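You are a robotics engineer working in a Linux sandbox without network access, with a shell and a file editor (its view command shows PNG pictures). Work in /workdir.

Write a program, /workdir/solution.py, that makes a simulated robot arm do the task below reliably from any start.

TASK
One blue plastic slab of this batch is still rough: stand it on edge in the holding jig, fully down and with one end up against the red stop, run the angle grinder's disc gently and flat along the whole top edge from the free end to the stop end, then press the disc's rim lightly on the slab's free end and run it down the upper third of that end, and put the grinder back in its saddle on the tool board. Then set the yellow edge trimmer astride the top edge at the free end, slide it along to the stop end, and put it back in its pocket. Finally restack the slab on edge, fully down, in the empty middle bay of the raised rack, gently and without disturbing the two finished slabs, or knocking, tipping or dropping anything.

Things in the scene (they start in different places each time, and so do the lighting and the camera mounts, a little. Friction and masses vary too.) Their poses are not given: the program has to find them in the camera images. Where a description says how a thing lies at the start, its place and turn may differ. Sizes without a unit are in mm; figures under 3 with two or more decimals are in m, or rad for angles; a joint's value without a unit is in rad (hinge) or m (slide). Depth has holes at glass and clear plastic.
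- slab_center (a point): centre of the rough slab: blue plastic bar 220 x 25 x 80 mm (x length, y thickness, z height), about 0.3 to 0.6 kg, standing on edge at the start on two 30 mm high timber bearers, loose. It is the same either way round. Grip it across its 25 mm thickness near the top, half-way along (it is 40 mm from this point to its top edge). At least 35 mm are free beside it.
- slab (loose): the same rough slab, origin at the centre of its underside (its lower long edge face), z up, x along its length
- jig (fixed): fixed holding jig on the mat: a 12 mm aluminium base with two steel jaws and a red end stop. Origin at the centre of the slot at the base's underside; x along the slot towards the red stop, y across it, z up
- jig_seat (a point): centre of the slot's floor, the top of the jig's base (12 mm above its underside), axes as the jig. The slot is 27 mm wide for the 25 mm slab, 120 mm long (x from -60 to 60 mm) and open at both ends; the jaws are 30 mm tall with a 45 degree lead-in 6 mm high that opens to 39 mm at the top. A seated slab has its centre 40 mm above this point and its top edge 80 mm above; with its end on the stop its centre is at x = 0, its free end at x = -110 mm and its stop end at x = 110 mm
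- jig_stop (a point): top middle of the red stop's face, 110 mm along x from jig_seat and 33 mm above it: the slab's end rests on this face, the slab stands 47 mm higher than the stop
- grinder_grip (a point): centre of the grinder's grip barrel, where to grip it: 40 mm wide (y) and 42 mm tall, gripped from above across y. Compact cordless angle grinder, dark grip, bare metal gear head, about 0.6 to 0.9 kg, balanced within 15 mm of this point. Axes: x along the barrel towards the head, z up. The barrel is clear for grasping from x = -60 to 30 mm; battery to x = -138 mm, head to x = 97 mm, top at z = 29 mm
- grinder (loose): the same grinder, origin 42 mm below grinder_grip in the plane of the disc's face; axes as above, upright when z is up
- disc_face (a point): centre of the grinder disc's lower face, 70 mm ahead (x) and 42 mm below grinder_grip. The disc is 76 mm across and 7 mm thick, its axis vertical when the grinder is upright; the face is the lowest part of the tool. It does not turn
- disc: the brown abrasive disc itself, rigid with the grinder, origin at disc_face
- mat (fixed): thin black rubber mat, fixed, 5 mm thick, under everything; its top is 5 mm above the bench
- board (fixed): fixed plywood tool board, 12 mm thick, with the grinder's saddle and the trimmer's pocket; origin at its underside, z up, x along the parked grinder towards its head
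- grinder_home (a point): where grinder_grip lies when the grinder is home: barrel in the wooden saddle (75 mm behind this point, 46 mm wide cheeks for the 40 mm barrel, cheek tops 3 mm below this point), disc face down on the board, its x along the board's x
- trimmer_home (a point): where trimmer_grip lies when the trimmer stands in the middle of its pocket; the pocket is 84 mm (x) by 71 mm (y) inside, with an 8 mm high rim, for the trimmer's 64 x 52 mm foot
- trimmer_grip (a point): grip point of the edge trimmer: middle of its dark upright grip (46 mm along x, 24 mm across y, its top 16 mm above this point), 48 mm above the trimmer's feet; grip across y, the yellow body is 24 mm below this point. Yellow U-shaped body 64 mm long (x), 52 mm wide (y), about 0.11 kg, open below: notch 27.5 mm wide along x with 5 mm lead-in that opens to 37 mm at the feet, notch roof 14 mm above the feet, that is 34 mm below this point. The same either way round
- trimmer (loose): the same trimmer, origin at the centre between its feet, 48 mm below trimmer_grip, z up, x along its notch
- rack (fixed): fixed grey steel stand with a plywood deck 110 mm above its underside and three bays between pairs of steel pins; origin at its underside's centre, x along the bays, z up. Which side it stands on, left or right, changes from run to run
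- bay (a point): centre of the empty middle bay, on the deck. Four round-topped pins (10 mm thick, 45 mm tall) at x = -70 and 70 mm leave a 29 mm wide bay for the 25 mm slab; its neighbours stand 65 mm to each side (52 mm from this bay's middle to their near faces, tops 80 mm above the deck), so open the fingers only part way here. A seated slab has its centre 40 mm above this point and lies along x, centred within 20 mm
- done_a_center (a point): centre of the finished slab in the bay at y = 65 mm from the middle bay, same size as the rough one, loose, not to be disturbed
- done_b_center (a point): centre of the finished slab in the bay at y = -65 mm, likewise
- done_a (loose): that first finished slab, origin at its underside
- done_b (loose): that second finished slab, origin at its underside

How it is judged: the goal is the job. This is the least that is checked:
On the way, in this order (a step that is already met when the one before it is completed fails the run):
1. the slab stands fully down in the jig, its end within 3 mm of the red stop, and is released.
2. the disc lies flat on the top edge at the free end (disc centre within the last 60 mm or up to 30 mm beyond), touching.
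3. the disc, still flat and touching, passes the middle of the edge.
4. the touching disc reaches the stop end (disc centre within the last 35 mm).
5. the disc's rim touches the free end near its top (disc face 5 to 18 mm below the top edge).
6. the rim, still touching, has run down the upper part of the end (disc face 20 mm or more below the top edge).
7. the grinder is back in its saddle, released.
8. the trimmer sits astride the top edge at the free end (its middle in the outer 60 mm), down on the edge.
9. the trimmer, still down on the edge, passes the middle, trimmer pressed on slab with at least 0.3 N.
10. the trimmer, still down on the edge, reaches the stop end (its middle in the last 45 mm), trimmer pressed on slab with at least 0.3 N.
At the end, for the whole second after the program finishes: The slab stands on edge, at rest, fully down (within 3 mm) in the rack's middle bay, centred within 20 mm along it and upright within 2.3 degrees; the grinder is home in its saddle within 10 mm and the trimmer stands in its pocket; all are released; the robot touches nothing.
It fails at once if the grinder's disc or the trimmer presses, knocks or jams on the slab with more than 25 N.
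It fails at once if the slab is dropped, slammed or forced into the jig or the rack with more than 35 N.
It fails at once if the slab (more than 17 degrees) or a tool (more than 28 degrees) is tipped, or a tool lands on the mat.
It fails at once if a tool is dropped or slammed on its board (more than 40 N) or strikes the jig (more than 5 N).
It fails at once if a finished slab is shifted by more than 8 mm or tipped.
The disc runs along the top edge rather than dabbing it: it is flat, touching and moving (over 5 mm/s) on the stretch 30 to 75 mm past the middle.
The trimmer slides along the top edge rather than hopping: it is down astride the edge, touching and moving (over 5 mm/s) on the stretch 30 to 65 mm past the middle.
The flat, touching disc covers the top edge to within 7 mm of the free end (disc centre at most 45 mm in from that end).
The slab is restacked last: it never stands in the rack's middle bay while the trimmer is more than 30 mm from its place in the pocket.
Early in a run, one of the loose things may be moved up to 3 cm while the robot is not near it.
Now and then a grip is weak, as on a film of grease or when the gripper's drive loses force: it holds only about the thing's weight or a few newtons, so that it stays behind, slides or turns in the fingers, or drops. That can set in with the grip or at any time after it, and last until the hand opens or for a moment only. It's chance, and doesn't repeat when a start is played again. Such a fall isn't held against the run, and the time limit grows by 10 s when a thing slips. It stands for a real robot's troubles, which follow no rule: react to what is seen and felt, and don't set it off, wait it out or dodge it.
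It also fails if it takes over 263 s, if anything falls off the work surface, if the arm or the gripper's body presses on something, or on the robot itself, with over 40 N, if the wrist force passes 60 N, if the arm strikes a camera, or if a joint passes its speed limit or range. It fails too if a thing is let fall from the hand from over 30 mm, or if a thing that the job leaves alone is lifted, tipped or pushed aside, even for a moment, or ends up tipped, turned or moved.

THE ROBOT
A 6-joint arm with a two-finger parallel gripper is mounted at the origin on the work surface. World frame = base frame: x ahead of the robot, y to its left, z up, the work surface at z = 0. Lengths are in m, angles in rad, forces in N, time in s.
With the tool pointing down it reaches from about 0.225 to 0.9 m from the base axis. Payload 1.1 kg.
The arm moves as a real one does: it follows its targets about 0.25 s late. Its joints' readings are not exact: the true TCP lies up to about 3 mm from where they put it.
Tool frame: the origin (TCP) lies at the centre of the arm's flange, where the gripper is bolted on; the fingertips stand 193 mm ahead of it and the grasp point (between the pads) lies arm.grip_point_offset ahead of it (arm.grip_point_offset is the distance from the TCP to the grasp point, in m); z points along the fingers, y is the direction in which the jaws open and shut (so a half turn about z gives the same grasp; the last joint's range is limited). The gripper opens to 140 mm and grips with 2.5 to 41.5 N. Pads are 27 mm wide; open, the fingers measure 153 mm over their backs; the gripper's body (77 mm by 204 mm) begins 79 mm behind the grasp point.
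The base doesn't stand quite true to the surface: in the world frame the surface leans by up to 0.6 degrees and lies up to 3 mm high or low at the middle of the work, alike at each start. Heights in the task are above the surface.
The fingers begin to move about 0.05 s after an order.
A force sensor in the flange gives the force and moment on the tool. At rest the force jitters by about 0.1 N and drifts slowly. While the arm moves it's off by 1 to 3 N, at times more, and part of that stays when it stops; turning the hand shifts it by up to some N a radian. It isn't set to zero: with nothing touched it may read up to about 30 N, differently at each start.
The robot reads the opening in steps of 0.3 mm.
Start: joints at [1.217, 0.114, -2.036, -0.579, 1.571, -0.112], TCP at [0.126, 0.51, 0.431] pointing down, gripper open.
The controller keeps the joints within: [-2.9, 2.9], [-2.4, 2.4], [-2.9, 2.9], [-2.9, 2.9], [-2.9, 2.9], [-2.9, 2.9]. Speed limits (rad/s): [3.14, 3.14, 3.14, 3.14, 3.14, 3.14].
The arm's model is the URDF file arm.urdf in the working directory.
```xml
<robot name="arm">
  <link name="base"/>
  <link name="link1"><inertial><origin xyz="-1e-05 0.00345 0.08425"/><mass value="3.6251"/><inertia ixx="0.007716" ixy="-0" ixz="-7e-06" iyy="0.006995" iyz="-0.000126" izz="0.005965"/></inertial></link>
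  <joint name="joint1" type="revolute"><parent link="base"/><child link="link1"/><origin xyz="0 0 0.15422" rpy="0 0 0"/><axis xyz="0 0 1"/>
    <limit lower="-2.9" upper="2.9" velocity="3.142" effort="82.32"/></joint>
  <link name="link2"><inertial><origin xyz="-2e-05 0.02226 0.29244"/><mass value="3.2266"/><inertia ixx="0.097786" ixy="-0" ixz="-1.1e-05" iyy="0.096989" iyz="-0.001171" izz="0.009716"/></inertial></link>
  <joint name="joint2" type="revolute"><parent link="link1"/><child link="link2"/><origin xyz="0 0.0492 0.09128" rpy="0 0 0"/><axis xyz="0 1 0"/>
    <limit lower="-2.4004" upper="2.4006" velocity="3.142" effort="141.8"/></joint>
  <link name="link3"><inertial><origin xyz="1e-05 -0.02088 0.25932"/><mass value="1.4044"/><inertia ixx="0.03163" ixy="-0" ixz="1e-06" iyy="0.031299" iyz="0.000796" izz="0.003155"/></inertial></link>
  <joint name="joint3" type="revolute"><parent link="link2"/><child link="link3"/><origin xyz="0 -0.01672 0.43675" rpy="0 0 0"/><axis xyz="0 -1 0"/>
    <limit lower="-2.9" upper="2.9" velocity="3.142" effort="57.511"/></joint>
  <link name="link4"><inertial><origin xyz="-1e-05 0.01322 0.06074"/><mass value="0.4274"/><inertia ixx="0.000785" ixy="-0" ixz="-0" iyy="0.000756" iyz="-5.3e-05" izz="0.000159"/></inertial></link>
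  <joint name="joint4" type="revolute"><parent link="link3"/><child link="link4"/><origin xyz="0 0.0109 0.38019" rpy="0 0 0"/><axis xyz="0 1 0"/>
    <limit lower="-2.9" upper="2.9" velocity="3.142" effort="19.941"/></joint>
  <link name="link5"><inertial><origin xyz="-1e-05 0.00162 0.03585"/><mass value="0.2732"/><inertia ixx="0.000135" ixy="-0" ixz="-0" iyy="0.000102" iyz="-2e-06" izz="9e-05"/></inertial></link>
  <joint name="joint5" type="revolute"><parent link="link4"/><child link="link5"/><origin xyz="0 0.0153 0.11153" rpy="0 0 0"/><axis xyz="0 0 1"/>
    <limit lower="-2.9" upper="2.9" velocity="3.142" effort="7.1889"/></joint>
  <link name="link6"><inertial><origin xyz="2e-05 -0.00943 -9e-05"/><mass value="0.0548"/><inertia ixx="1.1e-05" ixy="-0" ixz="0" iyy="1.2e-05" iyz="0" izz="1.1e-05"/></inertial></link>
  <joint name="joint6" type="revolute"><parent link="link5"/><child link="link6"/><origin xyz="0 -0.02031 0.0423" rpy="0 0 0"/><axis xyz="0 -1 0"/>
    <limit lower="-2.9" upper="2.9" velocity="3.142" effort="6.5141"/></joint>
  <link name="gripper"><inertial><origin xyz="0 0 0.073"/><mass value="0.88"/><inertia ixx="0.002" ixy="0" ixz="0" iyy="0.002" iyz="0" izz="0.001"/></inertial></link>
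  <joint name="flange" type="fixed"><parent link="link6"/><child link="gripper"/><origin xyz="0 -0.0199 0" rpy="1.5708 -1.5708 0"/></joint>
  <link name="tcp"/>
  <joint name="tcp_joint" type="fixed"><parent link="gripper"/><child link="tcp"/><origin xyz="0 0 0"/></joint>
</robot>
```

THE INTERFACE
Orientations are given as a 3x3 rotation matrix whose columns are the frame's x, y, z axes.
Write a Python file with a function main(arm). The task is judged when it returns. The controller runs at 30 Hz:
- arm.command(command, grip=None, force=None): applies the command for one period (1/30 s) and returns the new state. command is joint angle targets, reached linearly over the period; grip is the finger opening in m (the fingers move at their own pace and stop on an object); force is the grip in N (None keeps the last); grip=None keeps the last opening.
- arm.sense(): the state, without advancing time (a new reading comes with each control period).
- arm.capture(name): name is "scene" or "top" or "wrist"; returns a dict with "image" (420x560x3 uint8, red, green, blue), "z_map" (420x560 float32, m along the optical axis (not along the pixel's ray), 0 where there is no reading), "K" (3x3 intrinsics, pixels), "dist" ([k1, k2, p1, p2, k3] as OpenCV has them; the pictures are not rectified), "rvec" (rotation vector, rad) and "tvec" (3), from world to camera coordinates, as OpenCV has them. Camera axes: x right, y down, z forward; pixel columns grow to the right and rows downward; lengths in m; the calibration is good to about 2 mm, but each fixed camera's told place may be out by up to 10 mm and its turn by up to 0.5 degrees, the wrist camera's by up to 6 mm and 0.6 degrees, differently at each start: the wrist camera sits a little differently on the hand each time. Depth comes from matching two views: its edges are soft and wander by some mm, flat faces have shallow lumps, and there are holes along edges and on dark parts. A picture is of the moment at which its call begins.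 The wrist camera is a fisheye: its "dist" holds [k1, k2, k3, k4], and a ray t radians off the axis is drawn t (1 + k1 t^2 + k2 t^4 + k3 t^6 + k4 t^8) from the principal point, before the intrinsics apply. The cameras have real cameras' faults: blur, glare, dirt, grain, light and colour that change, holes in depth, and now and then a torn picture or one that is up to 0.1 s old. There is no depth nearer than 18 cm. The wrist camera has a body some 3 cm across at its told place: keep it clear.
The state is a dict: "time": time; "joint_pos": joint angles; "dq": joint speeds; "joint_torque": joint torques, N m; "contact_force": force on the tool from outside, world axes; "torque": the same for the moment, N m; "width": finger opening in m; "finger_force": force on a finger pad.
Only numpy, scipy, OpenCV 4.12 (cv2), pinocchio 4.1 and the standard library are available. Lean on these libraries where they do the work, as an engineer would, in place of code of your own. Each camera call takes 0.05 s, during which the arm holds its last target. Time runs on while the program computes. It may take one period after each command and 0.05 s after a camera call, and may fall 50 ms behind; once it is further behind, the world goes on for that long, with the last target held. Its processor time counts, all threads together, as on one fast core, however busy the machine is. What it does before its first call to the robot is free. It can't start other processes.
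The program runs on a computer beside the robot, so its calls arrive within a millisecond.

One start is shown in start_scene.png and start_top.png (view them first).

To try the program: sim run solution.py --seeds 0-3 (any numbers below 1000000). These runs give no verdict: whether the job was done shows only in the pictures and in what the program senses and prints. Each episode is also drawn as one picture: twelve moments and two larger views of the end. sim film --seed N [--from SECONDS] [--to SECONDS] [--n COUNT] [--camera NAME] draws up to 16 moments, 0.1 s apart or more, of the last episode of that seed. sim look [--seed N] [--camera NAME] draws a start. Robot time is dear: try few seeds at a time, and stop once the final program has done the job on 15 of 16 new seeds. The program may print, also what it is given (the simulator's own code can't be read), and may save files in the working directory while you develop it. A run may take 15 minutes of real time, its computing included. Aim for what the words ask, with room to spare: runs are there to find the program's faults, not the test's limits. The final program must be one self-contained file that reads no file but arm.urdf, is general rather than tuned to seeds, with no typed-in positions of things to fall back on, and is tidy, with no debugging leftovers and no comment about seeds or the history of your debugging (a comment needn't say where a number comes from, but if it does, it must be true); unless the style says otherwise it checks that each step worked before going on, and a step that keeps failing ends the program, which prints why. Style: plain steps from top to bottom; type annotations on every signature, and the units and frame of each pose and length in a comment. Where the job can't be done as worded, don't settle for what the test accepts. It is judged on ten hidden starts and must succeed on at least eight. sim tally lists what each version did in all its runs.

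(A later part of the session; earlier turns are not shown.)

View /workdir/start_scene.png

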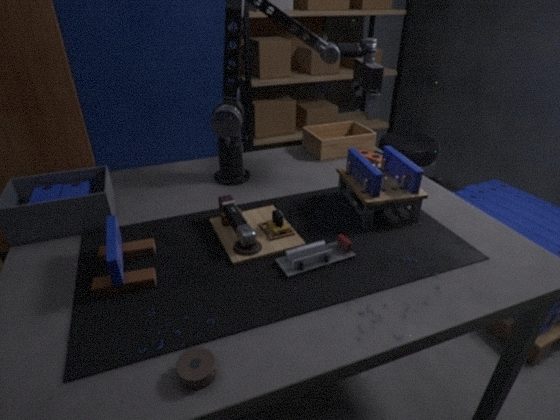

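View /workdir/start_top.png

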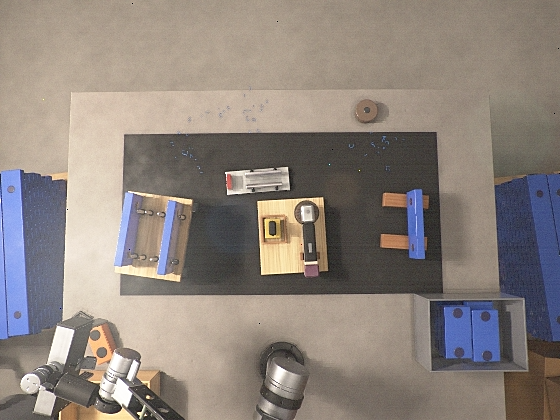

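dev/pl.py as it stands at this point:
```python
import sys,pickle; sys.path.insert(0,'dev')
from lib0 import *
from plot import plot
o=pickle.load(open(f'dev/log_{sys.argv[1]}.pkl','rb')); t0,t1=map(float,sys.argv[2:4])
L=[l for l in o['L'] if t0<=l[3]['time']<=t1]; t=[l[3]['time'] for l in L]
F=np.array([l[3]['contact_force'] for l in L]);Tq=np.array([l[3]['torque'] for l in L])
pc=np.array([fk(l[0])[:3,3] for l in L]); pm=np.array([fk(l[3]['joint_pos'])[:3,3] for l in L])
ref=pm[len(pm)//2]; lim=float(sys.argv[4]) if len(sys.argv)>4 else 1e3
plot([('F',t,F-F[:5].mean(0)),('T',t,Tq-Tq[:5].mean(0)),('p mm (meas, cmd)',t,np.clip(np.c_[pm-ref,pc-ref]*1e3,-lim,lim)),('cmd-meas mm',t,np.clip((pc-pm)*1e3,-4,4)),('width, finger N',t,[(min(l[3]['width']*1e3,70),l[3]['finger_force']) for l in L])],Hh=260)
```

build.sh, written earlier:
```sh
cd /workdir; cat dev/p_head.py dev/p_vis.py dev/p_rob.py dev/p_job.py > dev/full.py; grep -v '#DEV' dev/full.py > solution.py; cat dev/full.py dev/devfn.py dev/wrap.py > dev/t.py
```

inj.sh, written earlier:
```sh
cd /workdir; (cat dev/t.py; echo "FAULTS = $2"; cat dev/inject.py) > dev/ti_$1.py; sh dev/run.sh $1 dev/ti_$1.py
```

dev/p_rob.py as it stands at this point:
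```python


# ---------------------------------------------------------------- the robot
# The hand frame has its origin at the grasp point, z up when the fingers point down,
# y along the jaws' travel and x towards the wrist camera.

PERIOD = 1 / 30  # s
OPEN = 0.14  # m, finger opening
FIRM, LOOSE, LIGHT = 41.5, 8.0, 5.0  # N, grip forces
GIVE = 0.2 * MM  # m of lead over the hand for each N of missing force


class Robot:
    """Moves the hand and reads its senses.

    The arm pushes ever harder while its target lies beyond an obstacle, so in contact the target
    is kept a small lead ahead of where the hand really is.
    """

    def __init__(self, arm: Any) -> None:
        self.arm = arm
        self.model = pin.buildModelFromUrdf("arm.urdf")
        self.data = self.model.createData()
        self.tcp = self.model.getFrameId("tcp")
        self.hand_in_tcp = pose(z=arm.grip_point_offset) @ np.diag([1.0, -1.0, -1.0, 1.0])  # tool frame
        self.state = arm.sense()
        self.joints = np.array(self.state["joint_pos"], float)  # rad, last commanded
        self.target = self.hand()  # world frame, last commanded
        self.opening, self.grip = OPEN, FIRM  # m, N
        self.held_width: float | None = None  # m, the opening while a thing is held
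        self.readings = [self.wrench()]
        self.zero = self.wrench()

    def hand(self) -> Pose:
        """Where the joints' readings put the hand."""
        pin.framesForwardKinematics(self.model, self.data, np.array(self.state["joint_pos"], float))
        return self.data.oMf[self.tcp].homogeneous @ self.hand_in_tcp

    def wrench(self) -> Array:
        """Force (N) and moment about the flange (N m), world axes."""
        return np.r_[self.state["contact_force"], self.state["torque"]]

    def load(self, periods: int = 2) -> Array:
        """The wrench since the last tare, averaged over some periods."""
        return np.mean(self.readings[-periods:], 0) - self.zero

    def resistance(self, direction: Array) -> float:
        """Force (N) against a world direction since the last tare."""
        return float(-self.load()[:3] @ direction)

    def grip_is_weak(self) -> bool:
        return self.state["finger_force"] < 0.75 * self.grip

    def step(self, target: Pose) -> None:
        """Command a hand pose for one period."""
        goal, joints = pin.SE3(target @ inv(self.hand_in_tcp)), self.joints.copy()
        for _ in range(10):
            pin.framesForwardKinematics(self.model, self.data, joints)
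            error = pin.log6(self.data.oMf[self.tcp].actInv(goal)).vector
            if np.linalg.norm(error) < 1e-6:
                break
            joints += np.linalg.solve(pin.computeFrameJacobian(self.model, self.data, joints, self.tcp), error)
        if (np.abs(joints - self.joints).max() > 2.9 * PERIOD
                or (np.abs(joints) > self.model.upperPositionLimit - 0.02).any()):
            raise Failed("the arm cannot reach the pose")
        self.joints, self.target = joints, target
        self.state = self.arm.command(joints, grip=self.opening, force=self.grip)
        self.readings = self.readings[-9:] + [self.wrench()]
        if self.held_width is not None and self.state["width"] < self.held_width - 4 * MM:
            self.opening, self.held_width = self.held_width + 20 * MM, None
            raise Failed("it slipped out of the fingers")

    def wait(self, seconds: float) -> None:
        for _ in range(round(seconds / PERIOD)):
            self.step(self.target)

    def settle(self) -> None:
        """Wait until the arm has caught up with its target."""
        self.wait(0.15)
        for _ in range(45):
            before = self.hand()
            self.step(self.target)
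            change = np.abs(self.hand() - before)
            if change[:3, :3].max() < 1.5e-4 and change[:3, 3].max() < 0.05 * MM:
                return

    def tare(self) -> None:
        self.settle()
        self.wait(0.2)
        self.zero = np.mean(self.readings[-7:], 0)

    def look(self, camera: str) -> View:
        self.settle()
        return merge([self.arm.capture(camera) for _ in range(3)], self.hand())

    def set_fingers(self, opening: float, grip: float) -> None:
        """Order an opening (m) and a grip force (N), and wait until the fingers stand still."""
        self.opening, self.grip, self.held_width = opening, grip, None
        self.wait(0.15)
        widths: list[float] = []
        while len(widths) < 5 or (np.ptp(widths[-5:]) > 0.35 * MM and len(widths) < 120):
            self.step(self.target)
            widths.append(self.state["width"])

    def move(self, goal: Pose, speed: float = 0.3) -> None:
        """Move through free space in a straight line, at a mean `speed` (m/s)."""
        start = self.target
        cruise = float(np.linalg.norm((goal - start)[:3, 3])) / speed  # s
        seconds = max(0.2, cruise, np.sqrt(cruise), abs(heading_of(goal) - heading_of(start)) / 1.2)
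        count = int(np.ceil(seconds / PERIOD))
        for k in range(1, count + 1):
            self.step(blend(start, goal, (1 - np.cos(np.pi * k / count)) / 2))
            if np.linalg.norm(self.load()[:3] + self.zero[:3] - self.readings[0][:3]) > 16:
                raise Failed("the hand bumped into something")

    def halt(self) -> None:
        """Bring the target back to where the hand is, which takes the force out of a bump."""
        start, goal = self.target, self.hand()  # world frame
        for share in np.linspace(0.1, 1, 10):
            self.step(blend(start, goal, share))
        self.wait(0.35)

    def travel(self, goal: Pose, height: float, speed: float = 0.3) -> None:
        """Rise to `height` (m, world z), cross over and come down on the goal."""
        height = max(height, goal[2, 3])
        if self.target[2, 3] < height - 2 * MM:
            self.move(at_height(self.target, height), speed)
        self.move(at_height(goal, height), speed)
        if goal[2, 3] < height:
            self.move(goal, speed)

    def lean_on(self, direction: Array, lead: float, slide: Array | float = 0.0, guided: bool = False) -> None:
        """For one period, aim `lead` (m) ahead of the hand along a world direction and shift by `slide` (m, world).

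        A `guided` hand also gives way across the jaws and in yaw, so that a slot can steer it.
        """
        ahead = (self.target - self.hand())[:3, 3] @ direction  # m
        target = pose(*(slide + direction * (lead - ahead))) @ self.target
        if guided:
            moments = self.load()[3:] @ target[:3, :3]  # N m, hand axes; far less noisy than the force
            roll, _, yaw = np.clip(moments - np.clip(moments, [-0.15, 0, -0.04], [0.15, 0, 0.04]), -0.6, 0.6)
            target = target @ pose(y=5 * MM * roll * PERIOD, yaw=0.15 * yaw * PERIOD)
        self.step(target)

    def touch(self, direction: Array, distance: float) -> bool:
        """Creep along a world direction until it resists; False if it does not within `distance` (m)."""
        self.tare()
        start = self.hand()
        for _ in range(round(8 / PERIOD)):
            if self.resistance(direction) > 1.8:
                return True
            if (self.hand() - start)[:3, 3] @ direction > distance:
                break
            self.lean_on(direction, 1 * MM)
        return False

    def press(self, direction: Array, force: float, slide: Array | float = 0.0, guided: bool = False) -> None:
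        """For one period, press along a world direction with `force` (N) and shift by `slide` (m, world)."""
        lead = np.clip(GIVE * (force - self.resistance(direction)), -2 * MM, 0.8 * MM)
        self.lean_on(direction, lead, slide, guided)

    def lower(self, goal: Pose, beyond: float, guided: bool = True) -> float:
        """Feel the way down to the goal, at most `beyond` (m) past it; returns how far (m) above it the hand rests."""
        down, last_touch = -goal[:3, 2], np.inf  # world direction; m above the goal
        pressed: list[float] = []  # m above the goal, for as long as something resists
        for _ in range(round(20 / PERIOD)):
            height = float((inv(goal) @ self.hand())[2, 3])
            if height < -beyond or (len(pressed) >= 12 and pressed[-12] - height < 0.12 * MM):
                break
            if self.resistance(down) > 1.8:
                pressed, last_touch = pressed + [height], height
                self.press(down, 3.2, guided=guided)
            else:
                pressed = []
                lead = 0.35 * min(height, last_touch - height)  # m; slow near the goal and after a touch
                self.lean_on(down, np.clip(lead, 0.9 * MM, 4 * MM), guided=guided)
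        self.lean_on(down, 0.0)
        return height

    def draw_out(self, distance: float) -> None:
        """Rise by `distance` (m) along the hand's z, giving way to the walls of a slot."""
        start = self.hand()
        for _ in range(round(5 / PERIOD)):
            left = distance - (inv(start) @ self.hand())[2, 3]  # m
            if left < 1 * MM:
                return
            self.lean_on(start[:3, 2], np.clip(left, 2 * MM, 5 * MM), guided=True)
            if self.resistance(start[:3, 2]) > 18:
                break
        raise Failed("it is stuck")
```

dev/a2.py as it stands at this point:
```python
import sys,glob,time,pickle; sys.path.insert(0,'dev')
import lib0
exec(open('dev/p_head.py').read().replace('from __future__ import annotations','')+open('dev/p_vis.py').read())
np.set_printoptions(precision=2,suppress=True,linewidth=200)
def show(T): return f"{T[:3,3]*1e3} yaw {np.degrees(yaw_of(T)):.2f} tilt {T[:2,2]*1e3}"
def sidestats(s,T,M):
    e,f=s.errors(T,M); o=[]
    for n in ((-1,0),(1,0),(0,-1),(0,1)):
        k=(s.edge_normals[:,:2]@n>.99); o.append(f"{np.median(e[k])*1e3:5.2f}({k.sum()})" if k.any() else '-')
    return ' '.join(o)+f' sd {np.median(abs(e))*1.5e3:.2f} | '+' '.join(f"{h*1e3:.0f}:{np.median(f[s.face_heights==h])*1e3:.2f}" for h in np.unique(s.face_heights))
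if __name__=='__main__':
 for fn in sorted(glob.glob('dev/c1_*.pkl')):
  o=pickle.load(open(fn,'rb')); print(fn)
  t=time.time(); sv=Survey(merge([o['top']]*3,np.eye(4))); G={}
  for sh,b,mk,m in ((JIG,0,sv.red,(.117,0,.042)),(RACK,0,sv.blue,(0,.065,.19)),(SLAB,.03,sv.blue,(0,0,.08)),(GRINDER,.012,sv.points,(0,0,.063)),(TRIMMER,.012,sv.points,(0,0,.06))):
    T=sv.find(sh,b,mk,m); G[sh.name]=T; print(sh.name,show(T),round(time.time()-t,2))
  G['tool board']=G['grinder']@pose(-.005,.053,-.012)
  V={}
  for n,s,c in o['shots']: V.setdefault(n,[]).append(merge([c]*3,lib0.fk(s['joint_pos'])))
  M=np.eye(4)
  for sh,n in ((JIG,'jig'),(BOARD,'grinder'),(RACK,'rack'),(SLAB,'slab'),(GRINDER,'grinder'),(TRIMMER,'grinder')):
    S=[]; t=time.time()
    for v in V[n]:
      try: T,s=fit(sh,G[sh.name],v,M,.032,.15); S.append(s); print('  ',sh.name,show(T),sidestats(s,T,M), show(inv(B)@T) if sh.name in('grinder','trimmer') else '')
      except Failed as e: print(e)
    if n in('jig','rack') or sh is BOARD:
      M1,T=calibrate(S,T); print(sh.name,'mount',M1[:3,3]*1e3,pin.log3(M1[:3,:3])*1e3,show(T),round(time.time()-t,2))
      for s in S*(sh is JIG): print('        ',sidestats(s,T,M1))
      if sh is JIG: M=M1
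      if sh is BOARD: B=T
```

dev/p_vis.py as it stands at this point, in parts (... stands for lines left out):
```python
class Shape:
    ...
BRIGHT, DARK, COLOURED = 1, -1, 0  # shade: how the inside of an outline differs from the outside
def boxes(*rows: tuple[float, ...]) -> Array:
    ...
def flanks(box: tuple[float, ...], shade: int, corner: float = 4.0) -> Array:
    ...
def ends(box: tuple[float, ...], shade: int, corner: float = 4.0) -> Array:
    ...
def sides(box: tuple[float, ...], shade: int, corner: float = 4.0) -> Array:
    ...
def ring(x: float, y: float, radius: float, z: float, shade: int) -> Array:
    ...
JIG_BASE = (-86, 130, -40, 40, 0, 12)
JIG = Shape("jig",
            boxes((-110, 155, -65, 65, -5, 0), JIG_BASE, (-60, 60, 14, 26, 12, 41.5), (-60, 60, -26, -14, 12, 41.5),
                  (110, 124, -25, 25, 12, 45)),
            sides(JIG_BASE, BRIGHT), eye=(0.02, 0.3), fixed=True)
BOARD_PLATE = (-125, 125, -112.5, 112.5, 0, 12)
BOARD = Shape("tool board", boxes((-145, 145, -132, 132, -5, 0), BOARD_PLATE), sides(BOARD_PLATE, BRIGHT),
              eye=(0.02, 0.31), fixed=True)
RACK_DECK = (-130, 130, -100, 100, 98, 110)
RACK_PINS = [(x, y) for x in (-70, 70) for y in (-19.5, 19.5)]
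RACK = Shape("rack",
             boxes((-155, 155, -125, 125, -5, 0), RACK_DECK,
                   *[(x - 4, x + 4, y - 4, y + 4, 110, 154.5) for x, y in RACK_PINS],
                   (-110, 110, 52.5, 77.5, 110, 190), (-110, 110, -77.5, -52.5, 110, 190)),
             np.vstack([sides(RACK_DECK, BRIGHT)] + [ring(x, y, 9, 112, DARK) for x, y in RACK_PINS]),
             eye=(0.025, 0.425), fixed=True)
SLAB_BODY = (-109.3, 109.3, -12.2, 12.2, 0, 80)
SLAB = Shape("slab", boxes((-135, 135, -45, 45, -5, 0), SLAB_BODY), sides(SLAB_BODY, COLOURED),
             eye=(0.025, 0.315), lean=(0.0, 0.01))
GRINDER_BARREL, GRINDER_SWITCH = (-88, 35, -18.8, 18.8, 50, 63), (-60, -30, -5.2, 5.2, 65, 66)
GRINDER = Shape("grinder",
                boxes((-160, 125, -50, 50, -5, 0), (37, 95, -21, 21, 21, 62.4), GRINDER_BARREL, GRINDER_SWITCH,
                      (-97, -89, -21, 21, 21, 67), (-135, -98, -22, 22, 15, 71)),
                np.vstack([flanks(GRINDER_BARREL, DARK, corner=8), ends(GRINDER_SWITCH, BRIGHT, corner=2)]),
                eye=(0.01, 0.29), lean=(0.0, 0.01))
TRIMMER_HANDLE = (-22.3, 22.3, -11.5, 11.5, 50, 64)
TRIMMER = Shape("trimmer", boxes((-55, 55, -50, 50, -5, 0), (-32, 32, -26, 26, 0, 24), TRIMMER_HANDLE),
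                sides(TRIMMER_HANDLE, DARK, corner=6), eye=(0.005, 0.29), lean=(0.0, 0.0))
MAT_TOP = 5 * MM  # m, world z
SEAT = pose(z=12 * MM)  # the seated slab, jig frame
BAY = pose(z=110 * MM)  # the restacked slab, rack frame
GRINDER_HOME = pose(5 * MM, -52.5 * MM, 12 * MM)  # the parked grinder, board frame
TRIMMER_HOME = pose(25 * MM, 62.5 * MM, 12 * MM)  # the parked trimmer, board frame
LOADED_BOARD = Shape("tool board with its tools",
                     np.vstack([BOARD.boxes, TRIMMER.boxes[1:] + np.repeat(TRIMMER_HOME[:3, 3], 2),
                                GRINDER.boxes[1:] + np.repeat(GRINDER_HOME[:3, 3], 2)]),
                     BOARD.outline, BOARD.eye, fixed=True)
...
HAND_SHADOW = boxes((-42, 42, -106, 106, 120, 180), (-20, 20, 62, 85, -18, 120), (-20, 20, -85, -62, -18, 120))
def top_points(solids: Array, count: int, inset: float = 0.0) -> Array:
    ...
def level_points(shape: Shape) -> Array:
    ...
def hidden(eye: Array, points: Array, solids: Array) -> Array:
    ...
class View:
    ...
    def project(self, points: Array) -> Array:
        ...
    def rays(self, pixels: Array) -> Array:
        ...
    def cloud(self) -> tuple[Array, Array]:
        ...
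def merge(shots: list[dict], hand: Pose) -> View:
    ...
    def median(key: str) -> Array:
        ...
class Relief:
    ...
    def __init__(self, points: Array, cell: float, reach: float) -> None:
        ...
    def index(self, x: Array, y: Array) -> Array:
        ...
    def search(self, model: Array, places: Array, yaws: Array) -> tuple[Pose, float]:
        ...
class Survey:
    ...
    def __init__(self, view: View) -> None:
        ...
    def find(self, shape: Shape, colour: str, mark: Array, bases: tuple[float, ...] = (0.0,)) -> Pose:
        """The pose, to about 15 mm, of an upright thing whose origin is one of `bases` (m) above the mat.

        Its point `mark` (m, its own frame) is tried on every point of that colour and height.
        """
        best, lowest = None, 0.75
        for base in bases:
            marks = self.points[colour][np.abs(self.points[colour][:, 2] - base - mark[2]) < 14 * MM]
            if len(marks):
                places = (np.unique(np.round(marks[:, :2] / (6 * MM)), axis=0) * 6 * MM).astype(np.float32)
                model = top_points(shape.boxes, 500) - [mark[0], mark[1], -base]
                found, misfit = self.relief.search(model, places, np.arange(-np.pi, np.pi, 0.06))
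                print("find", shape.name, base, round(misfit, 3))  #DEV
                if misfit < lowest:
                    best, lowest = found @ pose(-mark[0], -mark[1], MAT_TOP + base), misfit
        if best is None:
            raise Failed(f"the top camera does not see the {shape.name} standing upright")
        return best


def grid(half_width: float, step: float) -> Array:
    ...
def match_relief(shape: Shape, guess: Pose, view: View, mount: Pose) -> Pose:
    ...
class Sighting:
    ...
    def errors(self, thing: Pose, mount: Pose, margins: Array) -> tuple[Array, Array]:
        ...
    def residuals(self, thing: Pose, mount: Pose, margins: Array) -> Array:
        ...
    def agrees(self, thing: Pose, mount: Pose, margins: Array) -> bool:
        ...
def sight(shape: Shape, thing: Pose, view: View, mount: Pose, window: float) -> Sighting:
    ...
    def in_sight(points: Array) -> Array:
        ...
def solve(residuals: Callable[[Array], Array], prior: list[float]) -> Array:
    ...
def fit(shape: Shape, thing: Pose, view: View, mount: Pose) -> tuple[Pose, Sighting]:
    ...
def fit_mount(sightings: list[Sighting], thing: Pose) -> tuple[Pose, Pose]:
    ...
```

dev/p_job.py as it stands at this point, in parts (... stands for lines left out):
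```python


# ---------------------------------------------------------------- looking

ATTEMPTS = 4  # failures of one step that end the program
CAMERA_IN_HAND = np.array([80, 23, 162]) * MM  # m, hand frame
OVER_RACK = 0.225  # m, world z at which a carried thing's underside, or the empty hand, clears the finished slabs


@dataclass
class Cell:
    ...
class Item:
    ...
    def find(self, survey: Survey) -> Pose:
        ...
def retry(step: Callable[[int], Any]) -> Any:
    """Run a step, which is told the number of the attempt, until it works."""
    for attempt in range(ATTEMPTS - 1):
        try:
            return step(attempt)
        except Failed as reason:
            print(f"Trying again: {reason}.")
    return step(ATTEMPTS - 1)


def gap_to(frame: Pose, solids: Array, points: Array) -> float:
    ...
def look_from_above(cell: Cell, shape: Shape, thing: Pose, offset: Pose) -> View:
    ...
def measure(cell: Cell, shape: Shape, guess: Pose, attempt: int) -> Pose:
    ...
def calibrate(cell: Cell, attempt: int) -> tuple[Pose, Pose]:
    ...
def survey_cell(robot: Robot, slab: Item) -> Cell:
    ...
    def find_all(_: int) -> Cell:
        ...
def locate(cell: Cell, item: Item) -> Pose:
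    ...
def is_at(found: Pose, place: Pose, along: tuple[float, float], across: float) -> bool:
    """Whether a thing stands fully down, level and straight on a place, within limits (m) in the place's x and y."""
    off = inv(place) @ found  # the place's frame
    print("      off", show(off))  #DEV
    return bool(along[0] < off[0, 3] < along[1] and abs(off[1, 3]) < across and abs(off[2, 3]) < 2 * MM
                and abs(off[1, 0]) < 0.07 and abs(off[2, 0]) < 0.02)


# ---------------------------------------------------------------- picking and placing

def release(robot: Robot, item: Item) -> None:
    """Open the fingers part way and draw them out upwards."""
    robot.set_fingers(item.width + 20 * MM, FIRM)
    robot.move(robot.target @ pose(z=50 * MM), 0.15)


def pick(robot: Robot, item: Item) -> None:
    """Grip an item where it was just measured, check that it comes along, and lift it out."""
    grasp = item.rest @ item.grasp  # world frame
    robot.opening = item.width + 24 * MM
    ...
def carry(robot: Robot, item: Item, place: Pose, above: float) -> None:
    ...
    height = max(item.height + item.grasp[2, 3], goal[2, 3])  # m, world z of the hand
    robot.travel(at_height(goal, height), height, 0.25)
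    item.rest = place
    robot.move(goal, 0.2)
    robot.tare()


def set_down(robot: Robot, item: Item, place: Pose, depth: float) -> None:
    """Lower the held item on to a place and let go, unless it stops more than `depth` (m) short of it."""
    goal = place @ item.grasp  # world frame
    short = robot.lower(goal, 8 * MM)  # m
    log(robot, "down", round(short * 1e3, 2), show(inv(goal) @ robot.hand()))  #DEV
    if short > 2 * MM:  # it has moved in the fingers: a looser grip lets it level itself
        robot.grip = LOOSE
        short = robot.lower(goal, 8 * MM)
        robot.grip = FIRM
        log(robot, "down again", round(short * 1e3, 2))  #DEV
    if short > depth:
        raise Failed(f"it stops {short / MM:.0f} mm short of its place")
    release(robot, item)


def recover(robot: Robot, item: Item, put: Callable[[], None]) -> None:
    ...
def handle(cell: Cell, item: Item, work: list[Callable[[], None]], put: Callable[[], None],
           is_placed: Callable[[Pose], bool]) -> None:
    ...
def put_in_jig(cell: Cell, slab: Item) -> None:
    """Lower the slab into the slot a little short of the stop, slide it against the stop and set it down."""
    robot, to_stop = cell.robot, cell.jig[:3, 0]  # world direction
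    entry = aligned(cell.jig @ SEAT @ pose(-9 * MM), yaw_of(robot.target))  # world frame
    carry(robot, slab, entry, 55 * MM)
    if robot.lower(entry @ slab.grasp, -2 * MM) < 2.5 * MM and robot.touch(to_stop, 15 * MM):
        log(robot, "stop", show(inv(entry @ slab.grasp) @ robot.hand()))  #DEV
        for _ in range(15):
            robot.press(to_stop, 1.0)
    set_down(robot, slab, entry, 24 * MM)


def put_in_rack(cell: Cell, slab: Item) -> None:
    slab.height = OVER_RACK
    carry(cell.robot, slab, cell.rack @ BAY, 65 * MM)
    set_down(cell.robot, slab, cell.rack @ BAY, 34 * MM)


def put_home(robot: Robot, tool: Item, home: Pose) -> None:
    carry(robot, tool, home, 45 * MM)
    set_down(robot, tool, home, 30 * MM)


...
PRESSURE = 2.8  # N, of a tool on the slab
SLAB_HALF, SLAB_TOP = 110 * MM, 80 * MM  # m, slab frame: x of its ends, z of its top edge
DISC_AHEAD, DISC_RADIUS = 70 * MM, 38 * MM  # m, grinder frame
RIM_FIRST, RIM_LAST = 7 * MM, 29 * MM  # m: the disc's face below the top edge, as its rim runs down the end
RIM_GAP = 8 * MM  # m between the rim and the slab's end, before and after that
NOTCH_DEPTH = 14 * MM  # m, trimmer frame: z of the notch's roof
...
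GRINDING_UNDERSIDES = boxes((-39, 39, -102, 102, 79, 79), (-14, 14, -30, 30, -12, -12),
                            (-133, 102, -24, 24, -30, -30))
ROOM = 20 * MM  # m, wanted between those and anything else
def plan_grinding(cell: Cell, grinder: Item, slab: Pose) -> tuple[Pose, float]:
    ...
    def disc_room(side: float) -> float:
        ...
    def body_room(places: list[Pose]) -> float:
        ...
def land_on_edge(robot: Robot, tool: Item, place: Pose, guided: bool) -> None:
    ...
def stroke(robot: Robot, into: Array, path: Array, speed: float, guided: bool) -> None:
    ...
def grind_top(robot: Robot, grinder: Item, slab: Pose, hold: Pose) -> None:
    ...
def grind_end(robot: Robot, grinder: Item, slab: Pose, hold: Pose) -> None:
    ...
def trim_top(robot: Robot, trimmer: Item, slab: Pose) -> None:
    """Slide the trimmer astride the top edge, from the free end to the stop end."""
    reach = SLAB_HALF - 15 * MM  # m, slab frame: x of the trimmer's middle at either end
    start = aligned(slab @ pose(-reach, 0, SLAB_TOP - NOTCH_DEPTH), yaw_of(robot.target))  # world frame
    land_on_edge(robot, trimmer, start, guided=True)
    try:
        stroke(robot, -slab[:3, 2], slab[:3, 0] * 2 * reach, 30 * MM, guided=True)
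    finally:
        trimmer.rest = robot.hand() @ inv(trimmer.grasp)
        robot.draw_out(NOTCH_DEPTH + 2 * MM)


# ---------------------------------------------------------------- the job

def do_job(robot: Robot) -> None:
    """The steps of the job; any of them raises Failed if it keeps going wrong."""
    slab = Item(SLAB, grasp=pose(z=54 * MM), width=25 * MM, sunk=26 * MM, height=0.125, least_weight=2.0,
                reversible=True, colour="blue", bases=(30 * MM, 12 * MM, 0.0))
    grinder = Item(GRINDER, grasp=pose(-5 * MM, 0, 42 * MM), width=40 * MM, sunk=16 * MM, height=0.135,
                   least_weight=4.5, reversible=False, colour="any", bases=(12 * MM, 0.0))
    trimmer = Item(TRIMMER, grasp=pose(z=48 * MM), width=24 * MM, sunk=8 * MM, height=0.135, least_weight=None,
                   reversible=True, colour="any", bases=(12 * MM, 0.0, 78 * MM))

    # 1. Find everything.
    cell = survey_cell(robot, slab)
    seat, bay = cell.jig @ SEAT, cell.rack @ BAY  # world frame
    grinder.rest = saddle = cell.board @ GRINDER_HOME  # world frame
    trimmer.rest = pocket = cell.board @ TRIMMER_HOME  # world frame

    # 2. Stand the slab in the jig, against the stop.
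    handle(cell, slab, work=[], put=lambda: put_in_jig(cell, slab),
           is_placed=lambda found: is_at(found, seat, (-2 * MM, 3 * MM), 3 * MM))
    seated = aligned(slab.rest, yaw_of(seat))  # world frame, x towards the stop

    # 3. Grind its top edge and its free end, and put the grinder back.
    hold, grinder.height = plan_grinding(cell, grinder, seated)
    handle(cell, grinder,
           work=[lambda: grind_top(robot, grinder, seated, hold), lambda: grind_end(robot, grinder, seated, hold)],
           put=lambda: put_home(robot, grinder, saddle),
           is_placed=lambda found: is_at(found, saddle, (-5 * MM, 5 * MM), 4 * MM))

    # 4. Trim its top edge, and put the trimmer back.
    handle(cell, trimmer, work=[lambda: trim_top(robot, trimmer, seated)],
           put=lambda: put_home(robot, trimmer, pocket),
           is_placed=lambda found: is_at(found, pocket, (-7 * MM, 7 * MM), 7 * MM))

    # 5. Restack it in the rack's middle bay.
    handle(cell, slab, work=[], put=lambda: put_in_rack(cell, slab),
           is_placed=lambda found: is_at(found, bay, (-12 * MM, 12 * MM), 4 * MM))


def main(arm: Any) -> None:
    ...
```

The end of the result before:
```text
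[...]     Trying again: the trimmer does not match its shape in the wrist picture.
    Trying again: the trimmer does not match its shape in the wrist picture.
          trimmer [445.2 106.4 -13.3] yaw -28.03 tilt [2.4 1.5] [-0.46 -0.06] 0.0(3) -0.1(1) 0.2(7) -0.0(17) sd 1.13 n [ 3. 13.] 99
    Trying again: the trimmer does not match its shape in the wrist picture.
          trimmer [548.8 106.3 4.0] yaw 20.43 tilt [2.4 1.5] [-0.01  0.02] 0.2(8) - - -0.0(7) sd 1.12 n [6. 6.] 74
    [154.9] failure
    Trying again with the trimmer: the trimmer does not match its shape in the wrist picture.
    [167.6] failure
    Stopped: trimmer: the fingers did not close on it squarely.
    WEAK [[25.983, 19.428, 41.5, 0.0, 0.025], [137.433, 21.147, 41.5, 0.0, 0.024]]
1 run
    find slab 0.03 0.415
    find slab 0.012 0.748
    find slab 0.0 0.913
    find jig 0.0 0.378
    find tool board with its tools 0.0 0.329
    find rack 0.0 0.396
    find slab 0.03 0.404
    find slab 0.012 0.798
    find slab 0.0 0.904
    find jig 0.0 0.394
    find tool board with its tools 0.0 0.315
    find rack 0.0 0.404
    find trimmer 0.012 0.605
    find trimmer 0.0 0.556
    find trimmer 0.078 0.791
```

```bash
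cd /workdir; python dev/pl.py 523_2635 88 109 6; cp dev/m.png dev/m2.png; python dev/pl.py 523_2635 124 139 6; sim film --seed 10 --from 137 --to 168 --n 4 --camera wrist
```

View /workdir/dev/m2.png

View /workdir/dev/m.png

```text
picture: /workdir/pics/part_5_10.png
```

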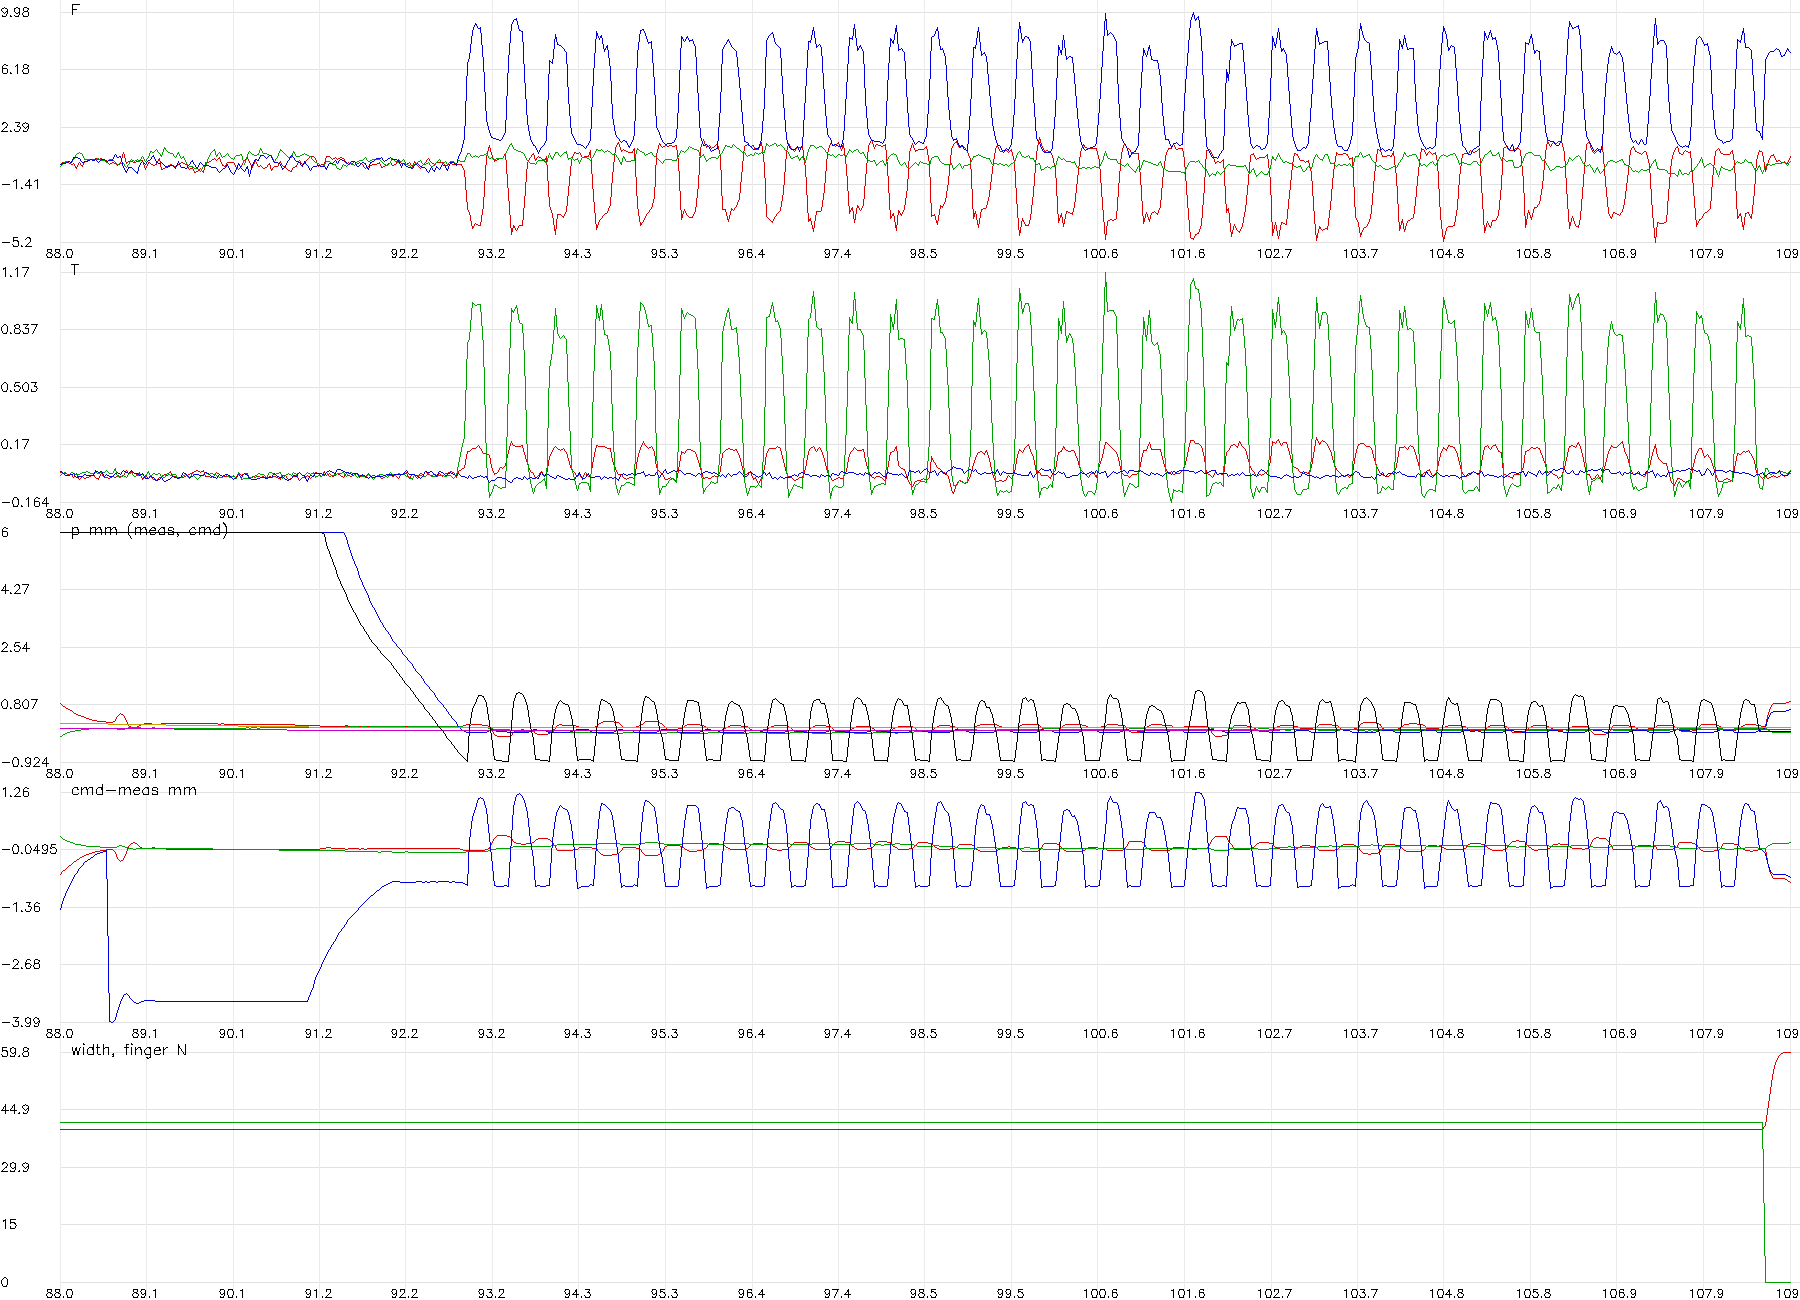

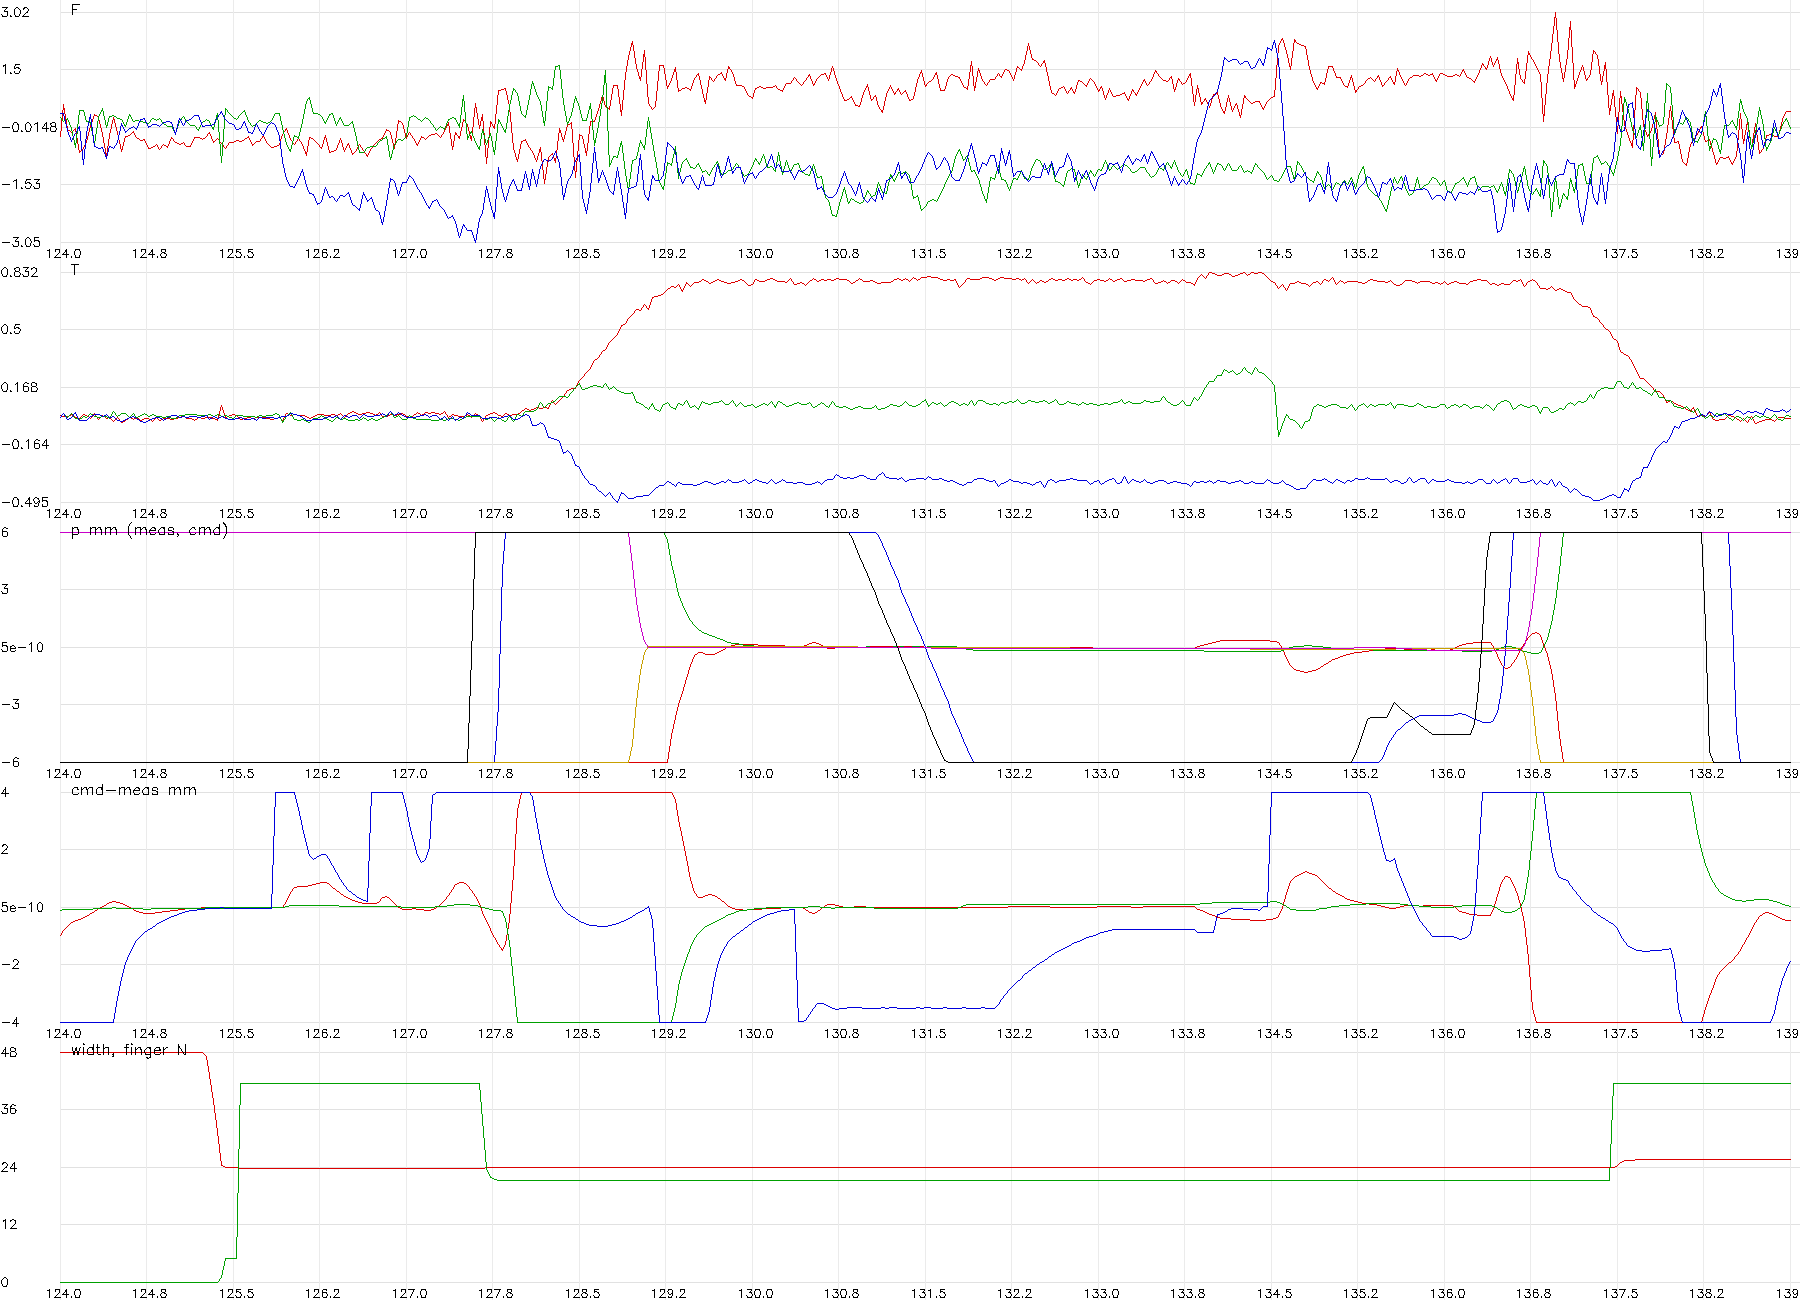

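```bash
cd /workdir; python - <<'E'
s=open('dev/p_rob.py').read()
a=s.index("        down, last_touch ="); b=s.index("    def draw_out")
s=s[:a]+'''        down, last_touch = -goal[:3, 2], np.inf  # world direction; m above the goal
        heights, forces = [], []  # m above the goal; N
        for _ in range(round(20 / PERIOD)):
            heights.append(float((inv(goal) @ self.hand())[2, 3]))
            forces.append(self.resistance(down))
            at_rest = len(heights) > 12 and heights[-12] - heights[-1] < 0.15 * MM and np.mean(forces[-12:]) > 2
            if at_rest or heights[-1] < -beyond:
                break
            if forces[-1] > 1.8:
                last_touch = heights[-1]
            if last_touch - heights[-1] < 1 * MM:
                self.press(down, 3.2, guided=guided)
            else:
                lead = 0.35 * min(heights[-1], last_touch - heights[-1])  # m; slow near the goal and after a touch
                self.lean_on(down, np.clip(lead, 0.9 * MM, 4 * MM), guided=guided)
        self.lean_on(down, 0.0)
        return heights[-1]

'''+s[b:]
open('dev/p_rob.py','w').write(s)
s=open('dev/p_vis.py').read()
s=s.replace("None, 0.75","None, 0.7")
open('dev/p_vis.py','w').write(s)
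s=open('dev/p_job.py').read()
s=s.replace("ATTEMPTS = 4  # failures of one step that end the program","LOOKS = 4  # failed looks at one thing after which it counts as not found").replace("range(ATTEMPTS - 1)","range(LOOKS - 1)").replace("step(ATTEMPTS - 1)","step(LOOKS - 1)").replace('"""Run a step, which is told','"""Run a looking step, which is told')
s=s.replace("picking and placing\n","picking and placing\n\nATTEMPTS = 6  # failures with one item that end the program\nMOST_SLIP = 38 * MM  # m that a thing can slide down in the fingers and still be held\n\n")
s=s.replace('''place: Pose, depth: float) -> None:
    """Lower the held item on to a place and let go, unless it stops more than `depth` (m) short of it."""''','''place: Pose) -> None:
    """Lower the held item on to a place and let go, unless something is in the way."""''').replace("short > depth","short > MOST_SLIP")
s=s.replace("entry, 24 * MM)","entry)").replace("BAY, 34 * MM)","BAY)").replace("home, 30 * MM)","home)")
s=s.replace('''    land_on_edge(robot, trimmer, start, guided=True)
    try:
        stroke(robot, -slab[:3, 2], slab[:3, 0] * 2 * reach, 30 * MM, guided=True)
    finally:
        trimmer.rest = robot.hand() @ inv(trimmer.grasp)
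        robot.draw_out(NOTCH_DEPTH + 2 * MM)
''','''    land_on_edge(robot, trimmer, start, guided=True)
    try:
        stroke(robot, -slab[:3, 2], slab[:3, 0] * 2 * reach, 30 * MM, guided=True)
    except Failed:
        robot.halt()
        trimmer.rest = robot.hand() @ inv(trimmer.grasp)
        release(robot, trimmer)  # it stands safely astride the slab until it is gripped afresh
        raise
    trimmer.rest = robot.hand() @ inv(trimmer.grasp)
    robot.draw_out(NOTCH_DEPTH + 2 * MM)
''')
s=s.replace("sunk=8 * MM","sunk=12 * MM")
open('dev/p_job.py','w').write(s)
E
sh dev/build.sh; rm -f dev/log_* dev/cap_*
sh dev/inj.sh 11 "[('grind_top',1,1.5,0.2,3.5,True),('put_in_rack',1,2.0,0.2,1.5,True)]" > dev/o1 & 
sh dev/inj.sh 10 "[('stroke',3,3.0,None,2.5,False),('put_in_rack',1,7.0,0.5,0,True)]" > dev/o2; wait; cat dev/o1 dev/o2
```

```text
seed 11: ran (101.95 s, 7.48 s of it while the program computed)
  peaks (forces smoothed over 0.04 s; joint_speed as a share of its limit): {'wrist_N': 9.42, 'joint_speed': 0.7}
  printed:
    log 1189_768
          off [360.0 318.7 15.8] yaw -87.39 tilt [-3.3  2.3]
    [26.0] lifted [ 0.32 -0.28 -3.17 -0.01 -0.   -0.  ] 41.4
    [39.1] stop [8.2 -0.0 2.0] yaw -0.04 tilt [0.7 0.2]
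    [41.1] down -0.25 [8.1 -0.5 -0.2] yaw -0.05 tilt [-0.4  1.5]
          off [-0.6 -0.3 0.0] yaw 0.13 tilt [0.2 1. ]
    plan 0.0 -120 [0.006 0.02  0.02 ]
    [51.5] lifted [ 0.45 -0.25 -8.75 -0.01 -0.   -0.  ] 41.5
    INJECT 53.97 [53.9667, 0.2, 3.5, True, 0.03968]
    [54.2] failure
    Trying again with the grinder: it slipped out of the fingers.
    Trying again: the grinder is not where it was expected.
    Trying again: the grinder is not where it was expected.
    Trying again: the grinder is not where it was expected.
    [60.7] failure
    Trying again with the grinder: the grinder is not where it was expected.
    Trying again: the grinder is not where it was expected.
    Trying again: the grinder is not where it was expected.
    Trying again: the grinder is not where it was expected.
    [71.7] failure
    Trying again with the grinder: the grinder is not where it was expected.
    Trying again: the grinder is not where it was expected.
    Trying again: the grinder is not where it was expected.
    Trying again: the grinder is not where it was expected.
    [81.5] failure
    Trying again with the grinder: the grinder is not where it was expected.
    Trying again: the grinder is not where it was expected.
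    Trying again: the grinder is not where it was expected.
    Trying again: the grinder is not where it was expected.
    [91.0] failure
    Trying again with the grinder: the grinder is not where it was expected.
    Trying again: the grinder is not where it was expected.
    Trying again: the grinder is not where it was expected.
    Trying again: the grinder is not where it was expected.
    [100.5] failure
    Stopped: grinder: the grinder is not where it was expected.
1 run
seed 10: ran (157.25 s, 3.1 s of it while the program computed)
  peaks (forces smoothed over 0.04 s; joint_speed as a share of its limit): {'wrist_N': 8.22, 'joint_speed': 0.72}
  printed:
    log 523_2635
          off [317.9 172.4 16.9] yaw -96.86 tilt [-1.6  1.9]
    [24.4] lifted [ 0.08 -0.19 -3.97  0.01 -0.01  0.01] 41.5
    [37.1] stop [-8.5 0.1 2.2] yaw -0.03 tilt [-1.  -0.4]
    [38.9] down -0.31 [-8.4 0.5 -0.3] yaw -0.06 tilt [ 0.6 -1.6]
          off [-0.9 0.1 -0.2] yaw -179.93 tilt [ 0.2 -1. ]
    plan 0.0 -90 [0.006 0.02  0.02 ]
    [48.7] lifted [-0.48 -0.29 -7.13  0.01 -0.02 -0.01] 41.5
    [56.5] landed -1.12
    [64.4] stroke [2.1  2.82 4.05] -0.03
    [70.6] rim 0.45
    [74.0] stroke [2.42 3.03 3.88] -0.02
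    [82.2] down -0.23 [-0.3 0.0 -0.2] yaw -0.02 tilt [ 0.4 -0.2]
          off [-0.6 -0.1 -0.4] yaw 0.18 tilt [ 4.1 -0. ]
    [90.8] lifted [-0.17  0.28 -1.5   0.01 -0.02 -0.02] 41.5
    [98.6] landed -0.12
    INJECT 101.62 [101.6167, None, 2.5, False, 0.023680000000000003]
    [103.3] failure
    Trying again with the trimmer: it slips in the fingers.
    [110.2] lifted [ 0.21  0.06 -2.12 -0.04 -0.03  0.  ] 41.5
    [116.9] landed 0.12
    [124.4] stroke [1.72 2.8  4.07] -0.03
    [133.4] down 0.14 [0.4 -0.0 0.2] yaw -0.00 tilt [-1.3 -0.2]
          off [-0.2 -0.2 -0.1] yaw -0.07 tilt [-0. -0.]
          off [298.3 332.2 -100.5] yaw -95.43 tilt [6.4 6.5]
    [143.2] lifted [-0.36  0.19 -3.91  0.01 -0.02  0.01] 41.5
    INJECT 151.75 [151.75, 0.5, 0, True, 0.024960000000000003]
    [152.4] down 23.36 [0.2 -0.2 23.4] yaw 0.00 tilt [-0.5  0.4]
    [152.8] down again 23.37
          off [0.0 0.7 0.1] yaw -0.22 tilt [3.  4.5]
    Done: the slab is ground, trimmed and restacked, and both tools are back.
    WEAK [[101.817, 2.499, 41.5, 0.0, 0.024], [102.317, 2.499, 41.5, 0.0, 0.024]]
1 run
```

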